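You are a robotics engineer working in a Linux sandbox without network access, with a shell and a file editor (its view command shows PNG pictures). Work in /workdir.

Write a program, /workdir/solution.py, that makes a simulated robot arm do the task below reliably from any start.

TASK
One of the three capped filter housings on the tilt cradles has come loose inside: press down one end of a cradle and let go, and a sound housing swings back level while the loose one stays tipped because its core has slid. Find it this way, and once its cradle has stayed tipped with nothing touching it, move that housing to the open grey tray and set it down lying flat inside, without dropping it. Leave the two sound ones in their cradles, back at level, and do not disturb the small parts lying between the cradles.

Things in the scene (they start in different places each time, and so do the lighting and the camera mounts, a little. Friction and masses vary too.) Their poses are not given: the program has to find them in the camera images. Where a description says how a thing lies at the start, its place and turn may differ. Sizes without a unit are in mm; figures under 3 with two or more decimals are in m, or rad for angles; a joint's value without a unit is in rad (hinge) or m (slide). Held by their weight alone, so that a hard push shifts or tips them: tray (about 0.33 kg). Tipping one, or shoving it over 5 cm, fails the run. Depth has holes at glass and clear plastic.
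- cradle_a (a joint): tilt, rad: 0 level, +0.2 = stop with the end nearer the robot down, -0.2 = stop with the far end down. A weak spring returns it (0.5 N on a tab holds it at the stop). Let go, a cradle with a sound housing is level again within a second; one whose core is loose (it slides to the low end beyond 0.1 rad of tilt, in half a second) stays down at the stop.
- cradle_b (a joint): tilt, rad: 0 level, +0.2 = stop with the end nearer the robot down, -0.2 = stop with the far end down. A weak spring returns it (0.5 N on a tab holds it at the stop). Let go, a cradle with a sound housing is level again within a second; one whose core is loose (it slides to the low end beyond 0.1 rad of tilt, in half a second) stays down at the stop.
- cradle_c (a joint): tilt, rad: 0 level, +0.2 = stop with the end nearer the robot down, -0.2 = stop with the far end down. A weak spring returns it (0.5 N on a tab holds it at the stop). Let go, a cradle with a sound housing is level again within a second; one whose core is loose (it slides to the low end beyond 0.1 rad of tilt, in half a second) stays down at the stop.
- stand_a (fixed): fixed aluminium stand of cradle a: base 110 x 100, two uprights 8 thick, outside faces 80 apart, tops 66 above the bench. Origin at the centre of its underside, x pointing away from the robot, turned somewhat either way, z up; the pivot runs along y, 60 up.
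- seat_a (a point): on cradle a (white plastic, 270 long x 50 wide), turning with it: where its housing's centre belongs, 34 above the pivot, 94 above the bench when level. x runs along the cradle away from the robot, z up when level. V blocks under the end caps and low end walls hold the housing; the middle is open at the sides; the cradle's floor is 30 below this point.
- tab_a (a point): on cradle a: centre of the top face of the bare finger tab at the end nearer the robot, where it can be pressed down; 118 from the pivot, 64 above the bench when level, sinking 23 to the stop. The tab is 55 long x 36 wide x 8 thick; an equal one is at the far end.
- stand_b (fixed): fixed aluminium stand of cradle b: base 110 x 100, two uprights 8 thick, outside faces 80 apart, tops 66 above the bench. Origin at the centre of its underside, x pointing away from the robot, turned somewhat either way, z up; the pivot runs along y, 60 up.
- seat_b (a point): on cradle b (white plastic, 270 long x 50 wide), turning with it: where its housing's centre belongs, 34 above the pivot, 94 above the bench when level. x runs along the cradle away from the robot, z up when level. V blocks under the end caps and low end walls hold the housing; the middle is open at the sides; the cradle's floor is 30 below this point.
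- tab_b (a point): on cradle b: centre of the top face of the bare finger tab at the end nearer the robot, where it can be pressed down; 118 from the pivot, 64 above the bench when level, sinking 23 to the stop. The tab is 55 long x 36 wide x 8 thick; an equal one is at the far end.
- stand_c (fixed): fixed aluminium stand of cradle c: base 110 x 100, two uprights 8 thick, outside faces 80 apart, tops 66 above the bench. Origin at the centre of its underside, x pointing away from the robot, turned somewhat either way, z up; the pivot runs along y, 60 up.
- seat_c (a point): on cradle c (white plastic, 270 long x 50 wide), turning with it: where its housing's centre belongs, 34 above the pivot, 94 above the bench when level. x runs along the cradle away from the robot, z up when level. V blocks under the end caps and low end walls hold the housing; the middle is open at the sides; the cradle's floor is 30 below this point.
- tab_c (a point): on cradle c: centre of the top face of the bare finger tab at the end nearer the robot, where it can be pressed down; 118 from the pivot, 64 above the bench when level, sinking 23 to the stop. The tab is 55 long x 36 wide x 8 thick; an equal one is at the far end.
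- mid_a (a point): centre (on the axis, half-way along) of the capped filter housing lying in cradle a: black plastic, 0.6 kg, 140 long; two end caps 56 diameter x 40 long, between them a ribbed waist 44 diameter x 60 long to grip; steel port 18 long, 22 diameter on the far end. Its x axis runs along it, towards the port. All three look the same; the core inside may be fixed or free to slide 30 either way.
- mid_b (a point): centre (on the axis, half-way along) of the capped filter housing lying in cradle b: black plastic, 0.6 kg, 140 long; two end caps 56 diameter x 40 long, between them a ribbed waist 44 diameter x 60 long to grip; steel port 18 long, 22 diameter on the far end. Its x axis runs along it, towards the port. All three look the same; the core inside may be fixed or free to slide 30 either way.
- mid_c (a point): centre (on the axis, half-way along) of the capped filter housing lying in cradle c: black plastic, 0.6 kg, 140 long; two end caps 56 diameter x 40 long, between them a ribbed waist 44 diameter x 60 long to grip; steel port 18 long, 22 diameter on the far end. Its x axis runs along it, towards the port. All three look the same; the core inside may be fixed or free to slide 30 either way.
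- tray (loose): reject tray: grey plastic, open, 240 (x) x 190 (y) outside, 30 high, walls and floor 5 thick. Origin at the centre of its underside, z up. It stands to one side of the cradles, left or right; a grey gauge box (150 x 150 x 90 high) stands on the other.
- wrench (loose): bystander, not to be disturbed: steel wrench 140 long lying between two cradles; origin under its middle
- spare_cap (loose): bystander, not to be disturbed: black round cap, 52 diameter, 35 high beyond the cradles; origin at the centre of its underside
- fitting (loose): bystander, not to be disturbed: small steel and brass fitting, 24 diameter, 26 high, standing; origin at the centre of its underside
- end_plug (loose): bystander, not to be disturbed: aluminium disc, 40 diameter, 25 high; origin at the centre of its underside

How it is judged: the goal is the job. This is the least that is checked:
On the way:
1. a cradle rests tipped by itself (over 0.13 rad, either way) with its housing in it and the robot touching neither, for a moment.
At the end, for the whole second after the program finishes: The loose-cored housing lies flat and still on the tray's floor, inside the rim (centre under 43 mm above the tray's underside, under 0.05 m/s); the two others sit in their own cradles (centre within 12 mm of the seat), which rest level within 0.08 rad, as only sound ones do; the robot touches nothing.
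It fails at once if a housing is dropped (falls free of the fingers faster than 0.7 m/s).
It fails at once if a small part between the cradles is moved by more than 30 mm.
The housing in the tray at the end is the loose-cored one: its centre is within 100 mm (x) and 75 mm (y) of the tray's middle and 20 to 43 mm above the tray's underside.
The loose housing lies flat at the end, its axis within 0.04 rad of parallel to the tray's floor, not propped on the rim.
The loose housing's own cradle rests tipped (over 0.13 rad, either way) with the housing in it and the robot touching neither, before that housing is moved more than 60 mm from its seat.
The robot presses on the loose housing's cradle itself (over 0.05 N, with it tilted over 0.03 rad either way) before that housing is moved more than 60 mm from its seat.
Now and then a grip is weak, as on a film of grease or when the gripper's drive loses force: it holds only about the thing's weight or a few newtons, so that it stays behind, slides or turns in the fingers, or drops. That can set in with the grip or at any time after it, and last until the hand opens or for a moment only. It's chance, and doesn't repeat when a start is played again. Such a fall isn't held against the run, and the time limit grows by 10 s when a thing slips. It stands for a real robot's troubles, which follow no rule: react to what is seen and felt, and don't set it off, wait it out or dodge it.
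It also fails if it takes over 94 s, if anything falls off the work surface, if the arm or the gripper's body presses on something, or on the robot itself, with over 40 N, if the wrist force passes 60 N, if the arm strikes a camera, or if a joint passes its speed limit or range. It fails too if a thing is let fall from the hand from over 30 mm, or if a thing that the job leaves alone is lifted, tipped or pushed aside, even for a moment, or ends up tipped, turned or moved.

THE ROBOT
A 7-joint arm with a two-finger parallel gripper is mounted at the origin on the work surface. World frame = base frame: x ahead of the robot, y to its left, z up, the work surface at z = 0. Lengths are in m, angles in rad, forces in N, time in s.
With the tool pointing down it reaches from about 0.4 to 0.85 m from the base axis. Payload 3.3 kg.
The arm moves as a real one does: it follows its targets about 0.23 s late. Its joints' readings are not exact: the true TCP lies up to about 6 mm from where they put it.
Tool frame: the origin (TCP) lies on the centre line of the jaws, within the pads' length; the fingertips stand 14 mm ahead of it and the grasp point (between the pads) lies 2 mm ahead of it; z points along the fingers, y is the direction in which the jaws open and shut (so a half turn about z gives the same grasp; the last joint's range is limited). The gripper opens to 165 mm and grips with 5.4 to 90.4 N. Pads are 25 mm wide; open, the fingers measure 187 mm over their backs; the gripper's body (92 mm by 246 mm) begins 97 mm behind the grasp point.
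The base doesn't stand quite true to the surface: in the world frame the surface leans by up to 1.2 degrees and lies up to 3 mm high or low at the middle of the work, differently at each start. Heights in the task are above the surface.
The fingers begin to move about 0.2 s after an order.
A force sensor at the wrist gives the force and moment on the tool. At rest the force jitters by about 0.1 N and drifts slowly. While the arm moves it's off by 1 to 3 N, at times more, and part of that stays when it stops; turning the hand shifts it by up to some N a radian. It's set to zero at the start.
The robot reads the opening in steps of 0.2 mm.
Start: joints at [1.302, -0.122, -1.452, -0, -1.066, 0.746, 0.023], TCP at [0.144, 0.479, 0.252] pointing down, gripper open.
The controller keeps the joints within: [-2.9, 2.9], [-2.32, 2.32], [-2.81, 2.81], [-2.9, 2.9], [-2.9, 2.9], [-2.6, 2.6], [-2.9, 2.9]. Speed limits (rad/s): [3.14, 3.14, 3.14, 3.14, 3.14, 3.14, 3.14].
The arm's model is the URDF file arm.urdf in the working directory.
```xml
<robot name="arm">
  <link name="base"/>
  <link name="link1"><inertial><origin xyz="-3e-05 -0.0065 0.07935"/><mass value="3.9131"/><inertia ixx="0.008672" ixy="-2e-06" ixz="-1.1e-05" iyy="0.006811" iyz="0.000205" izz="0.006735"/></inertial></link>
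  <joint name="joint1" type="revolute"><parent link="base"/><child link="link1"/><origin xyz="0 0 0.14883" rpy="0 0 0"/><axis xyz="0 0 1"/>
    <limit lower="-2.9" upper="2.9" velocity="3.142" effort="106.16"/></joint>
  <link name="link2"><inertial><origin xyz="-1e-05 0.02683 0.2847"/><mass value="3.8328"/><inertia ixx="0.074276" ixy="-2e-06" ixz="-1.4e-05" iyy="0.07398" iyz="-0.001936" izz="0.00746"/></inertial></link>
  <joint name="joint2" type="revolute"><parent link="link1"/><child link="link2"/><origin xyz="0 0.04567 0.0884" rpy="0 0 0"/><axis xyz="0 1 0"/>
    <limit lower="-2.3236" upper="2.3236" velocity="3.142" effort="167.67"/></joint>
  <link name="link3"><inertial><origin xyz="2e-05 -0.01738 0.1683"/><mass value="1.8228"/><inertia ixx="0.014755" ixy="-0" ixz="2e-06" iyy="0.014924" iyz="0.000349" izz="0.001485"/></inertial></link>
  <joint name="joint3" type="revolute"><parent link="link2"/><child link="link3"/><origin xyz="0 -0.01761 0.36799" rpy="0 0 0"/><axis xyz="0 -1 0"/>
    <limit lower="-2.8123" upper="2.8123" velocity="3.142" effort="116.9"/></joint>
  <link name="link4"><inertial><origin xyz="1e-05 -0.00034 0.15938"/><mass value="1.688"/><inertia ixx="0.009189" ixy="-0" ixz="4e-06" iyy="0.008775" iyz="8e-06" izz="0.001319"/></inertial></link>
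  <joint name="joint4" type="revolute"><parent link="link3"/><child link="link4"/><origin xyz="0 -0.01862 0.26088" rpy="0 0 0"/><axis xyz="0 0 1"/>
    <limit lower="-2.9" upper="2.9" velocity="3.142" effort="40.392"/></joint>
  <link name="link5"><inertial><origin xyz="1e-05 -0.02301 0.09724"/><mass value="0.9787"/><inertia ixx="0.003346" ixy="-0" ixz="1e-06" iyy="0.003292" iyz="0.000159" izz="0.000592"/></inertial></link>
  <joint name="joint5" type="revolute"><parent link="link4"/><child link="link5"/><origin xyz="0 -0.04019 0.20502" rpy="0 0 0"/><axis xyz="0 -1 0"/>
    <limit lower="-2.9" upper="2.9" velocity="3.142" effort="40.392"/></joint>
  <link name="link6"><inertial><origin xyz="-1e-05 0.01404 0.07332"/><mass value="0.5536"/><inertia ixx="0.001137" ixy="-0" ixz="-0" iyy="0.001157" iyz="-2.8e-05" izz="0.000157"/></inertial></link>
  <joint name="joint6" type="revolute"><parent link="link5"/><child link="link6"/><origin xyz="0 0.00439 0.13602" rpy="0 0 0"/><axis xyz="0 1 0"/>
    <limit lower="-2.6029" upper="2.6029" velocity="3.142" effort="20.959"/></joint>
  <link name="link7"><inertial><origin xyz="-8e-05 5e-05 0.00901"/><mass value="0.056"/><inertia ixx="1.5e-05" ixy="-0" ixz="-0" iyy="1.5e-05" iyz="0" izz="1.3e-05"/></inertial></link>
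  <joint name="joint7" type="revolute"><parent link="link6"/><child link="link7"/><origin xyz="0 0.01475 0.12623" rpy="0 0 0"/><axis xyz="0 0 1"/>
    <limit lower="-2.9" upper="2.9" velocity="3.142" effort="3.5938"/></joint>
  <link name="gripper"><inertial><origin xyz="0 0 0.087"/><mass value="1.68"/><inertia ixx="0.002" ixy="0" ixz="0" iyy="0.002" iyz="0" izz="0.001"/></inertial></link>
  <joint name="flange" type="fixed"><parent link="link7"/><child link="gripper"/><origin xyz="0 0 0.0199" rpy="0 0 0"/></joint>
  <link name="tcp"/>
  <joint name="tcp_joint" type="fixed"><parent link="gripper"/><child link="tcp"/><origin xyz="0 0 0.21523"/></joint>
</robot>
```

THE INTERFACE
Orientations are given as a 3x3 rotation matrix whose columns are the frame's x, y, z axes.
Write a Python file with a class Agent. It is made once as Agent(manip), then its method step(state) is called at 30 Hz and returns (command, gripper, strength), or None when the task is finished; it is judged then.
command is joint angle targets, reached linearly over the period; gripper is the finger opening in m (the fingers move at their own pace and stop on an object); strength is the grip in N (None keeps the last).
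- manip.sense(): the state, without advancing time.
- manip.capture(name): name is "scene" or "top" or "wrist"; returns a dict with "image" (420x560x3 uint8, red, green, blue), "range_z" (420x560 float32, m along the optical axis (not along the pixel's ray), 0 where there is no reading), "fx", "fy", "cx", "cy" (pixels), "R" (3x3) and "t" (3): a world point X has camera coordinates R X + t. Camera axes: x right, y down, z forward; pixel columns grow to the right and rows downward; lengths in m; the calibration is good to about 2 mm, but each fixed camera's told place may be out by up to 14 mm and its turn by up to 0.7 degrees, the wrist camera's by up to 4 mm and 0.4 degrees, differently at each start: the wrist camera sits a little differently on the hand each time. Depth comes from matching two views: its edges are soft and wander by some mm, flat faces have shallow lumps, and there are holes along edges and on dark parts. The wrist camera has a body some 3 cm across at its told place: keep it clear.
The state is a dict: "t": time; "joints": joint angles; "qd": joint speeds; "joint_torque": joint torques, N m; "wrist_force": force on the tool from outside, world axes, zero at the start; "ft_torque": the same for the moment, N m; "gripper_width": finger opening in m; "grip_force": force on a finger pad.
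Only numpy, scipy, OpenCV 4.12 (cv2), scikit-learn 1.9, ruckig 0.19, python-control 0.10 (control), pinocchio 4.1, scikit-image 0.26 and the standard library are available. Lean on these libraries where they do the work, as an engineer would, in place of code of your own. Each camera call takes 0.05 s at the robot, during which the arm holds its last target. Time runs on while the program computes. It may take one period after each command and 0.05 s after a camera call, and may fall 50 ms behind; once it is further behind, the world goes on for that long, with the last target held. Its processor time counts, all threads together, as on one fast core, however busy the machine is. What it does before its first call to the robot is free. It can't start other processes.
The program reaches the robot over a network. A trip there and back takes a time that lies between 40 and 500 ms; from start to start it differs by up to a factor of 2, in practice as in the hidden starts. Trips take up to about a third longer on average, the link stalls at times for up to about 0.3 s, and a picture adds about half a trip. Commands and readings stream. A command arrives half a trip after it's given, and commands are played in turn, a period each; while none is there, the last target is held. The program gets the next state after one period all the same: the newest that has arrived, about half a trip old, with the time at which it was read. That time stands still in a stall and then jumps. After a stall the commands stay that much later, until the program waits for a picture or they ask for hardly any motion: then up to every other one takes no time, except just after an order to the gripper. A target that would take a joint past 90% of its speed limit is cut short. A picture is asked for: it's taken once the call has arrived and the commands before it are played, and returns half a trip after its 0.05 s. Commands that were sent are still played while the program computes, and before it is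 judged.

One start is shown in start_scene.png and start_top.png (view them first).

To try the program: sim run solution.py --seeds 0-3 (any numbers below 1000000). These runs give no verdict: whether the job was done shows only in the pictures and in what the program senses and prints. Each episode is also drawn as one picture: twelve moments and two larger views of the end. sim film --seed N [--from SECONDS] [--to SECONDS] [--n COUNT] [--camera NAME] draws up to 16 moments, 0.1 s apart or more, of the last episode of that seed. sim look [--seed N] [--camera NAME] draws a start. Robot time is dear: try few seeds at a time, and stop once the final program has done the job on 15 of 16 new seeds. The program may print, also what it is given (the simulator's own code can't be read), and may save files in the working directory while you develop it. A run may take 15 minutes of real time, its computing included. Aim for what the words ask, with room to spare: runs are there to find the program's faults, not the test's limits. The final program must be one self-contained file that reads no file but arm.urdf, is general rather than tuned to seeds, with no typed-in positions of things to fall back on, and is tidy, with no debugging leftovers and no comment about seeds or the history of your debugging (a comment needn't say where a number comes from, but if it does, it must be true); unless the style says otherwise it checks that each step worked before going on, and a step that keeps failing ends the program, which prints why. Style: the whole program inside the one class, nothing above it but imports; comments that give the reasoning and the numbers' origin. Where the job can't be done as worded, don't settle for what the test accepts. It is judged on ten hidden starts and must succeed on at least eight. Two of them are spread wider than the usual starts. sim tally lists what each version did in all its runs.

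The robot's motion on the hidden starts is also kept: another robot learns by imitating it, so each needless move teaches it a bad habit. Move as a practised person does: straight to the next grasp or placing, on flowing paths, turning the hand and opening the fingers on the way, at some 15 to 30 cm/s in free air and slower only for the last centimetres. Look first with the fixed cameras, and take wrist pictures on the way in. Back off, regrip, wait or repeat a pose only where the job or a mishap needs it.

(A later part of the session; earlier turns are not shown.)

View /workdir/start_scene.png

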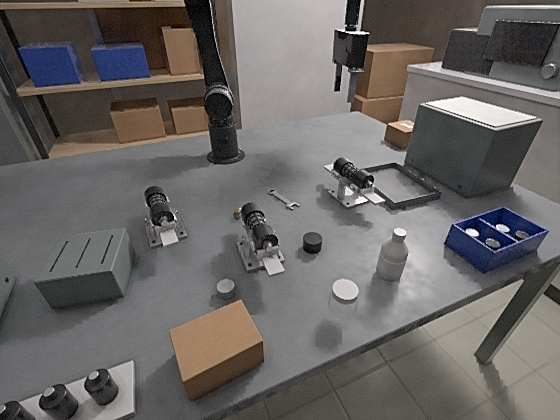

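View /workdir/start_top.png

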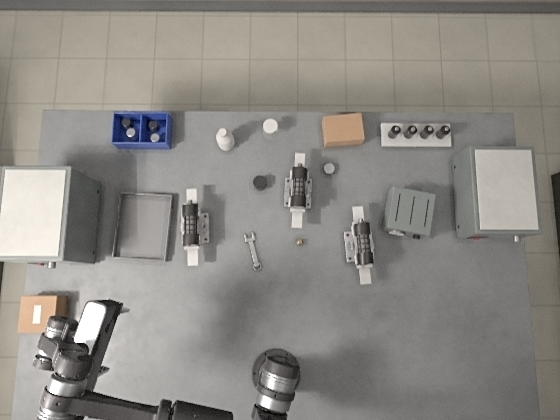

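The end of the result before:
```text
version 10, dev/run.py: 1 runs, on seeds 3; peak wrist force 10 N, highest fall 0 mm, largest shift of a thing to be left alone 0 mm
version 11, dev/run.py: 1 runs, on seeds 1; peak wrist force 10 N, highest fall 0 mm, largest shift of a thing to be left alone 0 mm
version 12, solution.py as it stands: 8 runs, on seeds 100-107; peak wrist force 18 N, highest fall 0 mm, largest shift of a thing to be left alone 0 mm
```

```bash
cd /workdir; sim run solution.py --seeds 108-115; sim tally | tail -1
```

```text
seed 108: ran (23.09 s, 0.28 s of it while the program computed)
  peaks (forces smoothed over 0.04 s; joint_speed as a share of its limit): {'wrist_N': 9.66, 'joint_speed': 0.28}
  printed:
    Cradle 1: back at level.
    Cradle 2: back at level.
    Cradle 3: stays tipped.
    The loose housing lies flat in the tray.
seed 109: ran (23.23 s, 0.24 s of it while the program computed)
  peaks (forces smoothed over 0.04 s; joint_speed as a share of its limit): {'wrist_N': 10.05, 'joint_speed': 0.28}
  printed:
    Cradle 1: back at level.
    Cradle 2: back at level.
    Cradle 3: stays tipped.
    The loose housing lies flat in the tray.
seed 110: ran (21.8 s, 0.12 s of it while the program computed)
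  peaks (forces smoothed over 0.04 s; joint_speed as a share of its limit): {'wrist_N': 10.34, 'joint_speed': 0.28}
  printed:
    Cradle 1: back at level.
    Cradle 2: back at level.
    Cradle 3: stays tipped.
    The loose housing lies flat in the tray.
seed 111: ran (20.78 s, 0.47 s of it while the program computed)
  peaks (forces smoothed over 0.04 s; joint_speed as a share of its limit): {'wrist_N': 10.23, 'joint_speed': 0.26}
  printed:
    Cradle 1: back at level.
    Cradle 2: back at level.
    Cradle 3: stays tipped.
    The loose housing lies flat in the tray.
seed 112: ran (17.45 s)
  peaks (forces smoothed over 0.04 s; joint_speed as a share of its limit): {'wrist_N': 10.08, 'joint_speed': 0.27}
  printed:
    Cradle 1: back at level.
    Cradle 2: stays tipped.
    The loose housing lies flat in the tray.
seed 113: ran (13.03 s, 0.12 s of it while the program computed)
  peaks (forces smoothed over 0.04 s; joint_speed as a share of its limit): {'wrist_N': 9.61, 'joint_speed': 0.24}
  printed:
    Cradle 1: stays tipped.
    The loose housing lies flat in the tray.
seed 114: ran (15.4 s, 0.17 s of it while the program computed)
  peaks (forces smoothed over 0.04 s; joint_speed as a share of its limit): {'wrist_N': 11.05, 'joint_speed': 0.28}
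  printed:
    Cradle 1: stays tipped.
    The loose housing lies flat in the tray.
seed 115: ran (13.52 s, 0.21 s of it while the program computed)
  peaks (forces smoothed over 0.04 s; joint_speed as a share of its limit): {'wrist_N': 9.92, 'joint_speed': 0.27}
  printed:
    Cradle 1: stays tipped.
    The loose housing lies flat in the tray.
seed 108 drawn, picture: /workdir/pics/film_38_108.png
seed 109 drawn, picture: /workdir/pics/film_38_109.png
seed 110 drawn, picture: /workdir/pics/film_38_110.png
seed 111 drawn, picture: /workdir/pics/film_38_111.png
seed 112 drawn, picture: /workdir/pics/film_38_112.png
seed 113 drawn, picture: /workdir/pics/film_38_113.png
seed 114 drawn, picture: /workdir/pics/film_38_114.png
seed 115 drawn, picture: /workdir/pics/film_38_115.png
8 run
version 12, solution.py as it stands: 16 runs, on seeds 100-115; peak wrist force 18 N, highest fall 0 mm, largest shift of a thing to be left alone 0 mm
```

```bash
cd /workdir; python - <<'E'
import cv2,glob,numpy as np
T=[]
for s in range(100,116):
    im=cv2.imread(glob.glob(f'pics/film_*_{s}.png')[0]);t=np.hstack([cv2.resize(im[675:935,180:440],(220,220)),im[780:1000,660:1110]]).copy();cv2.putText(t,str(s),(5,18),0,.6,(0,255,255),2);T.append(t)
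cv2.imwrite('dev/a.png',np.vstack([np.hstack(T[i:i+2]) for i in range(0,16,2)]))
E
```

View /workdir/dev/a.png

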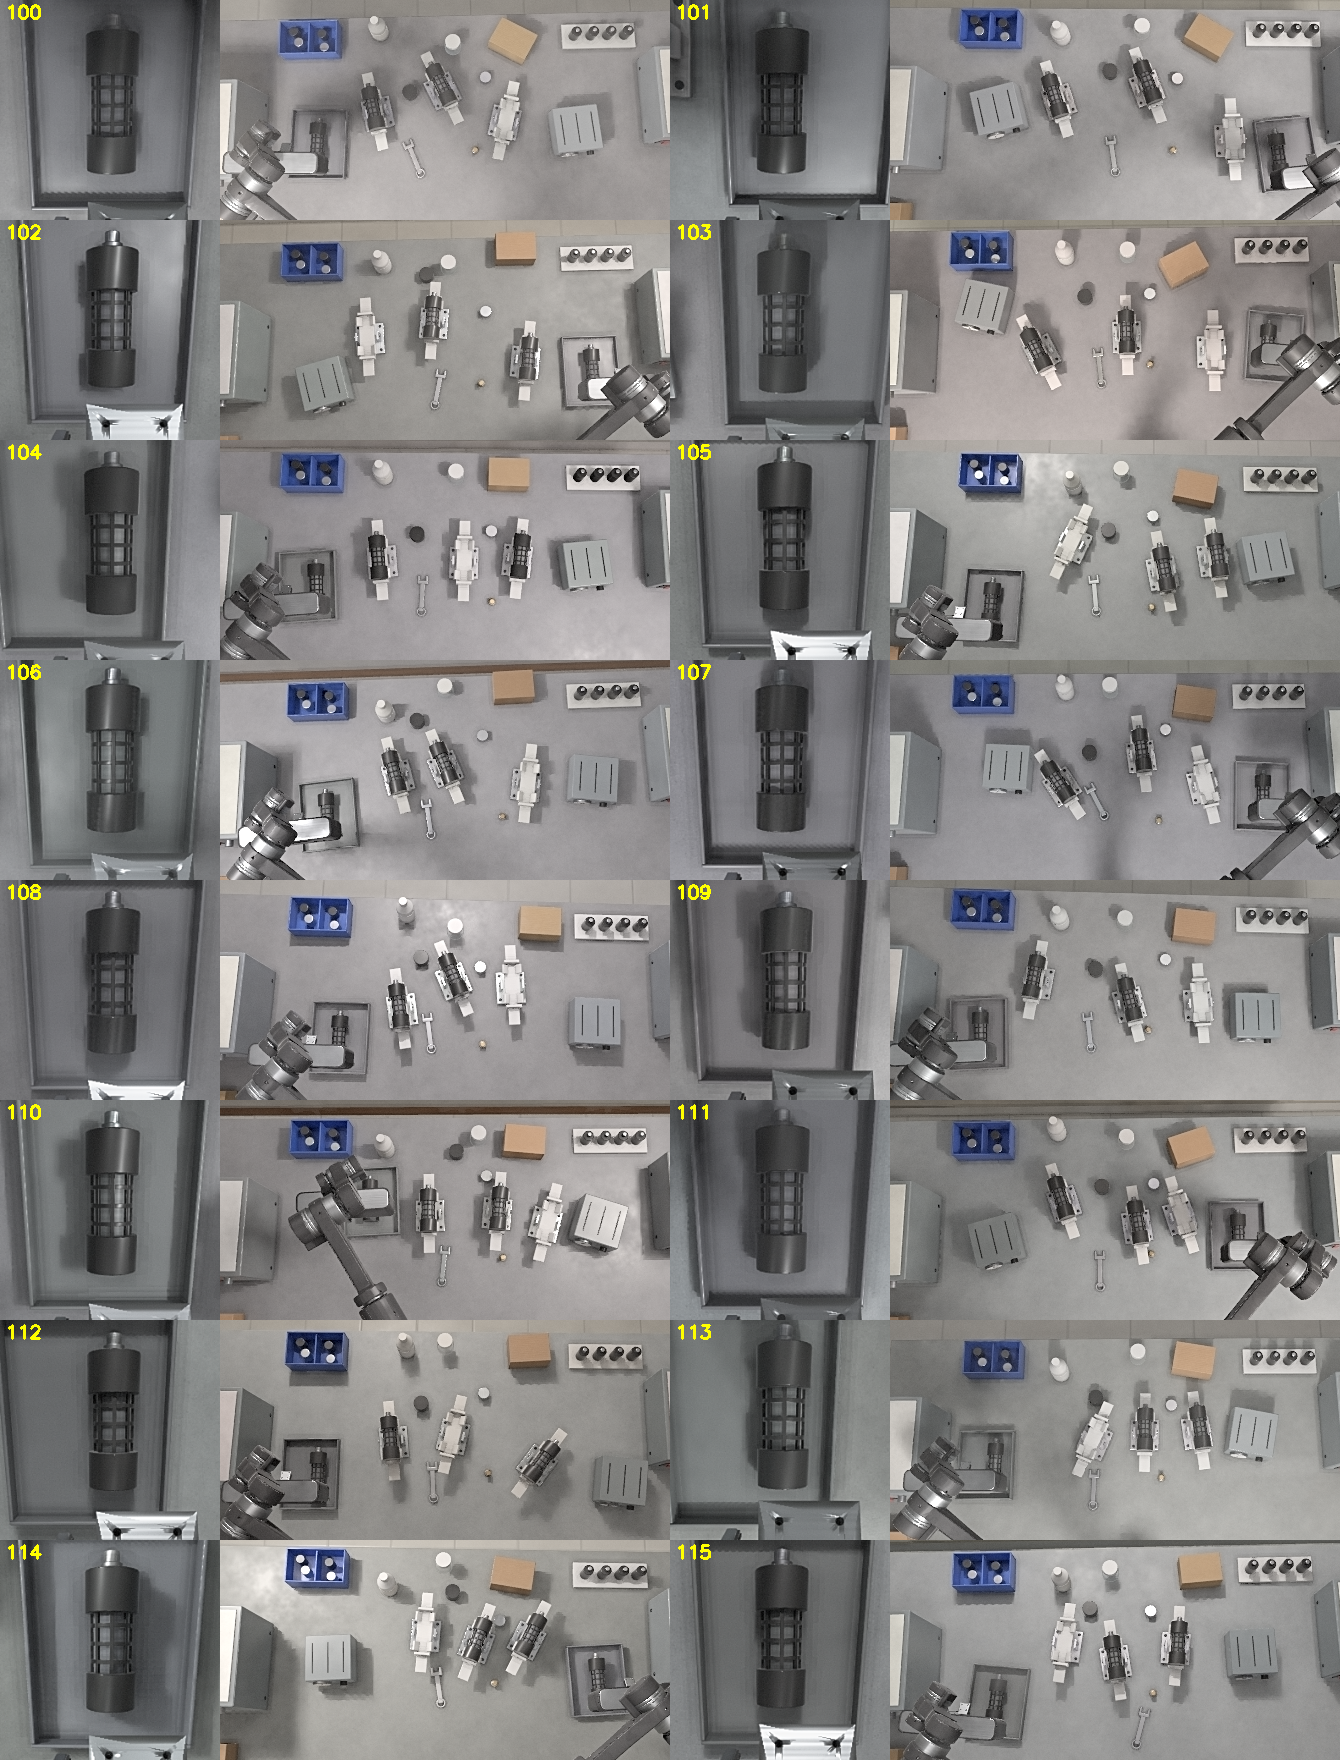

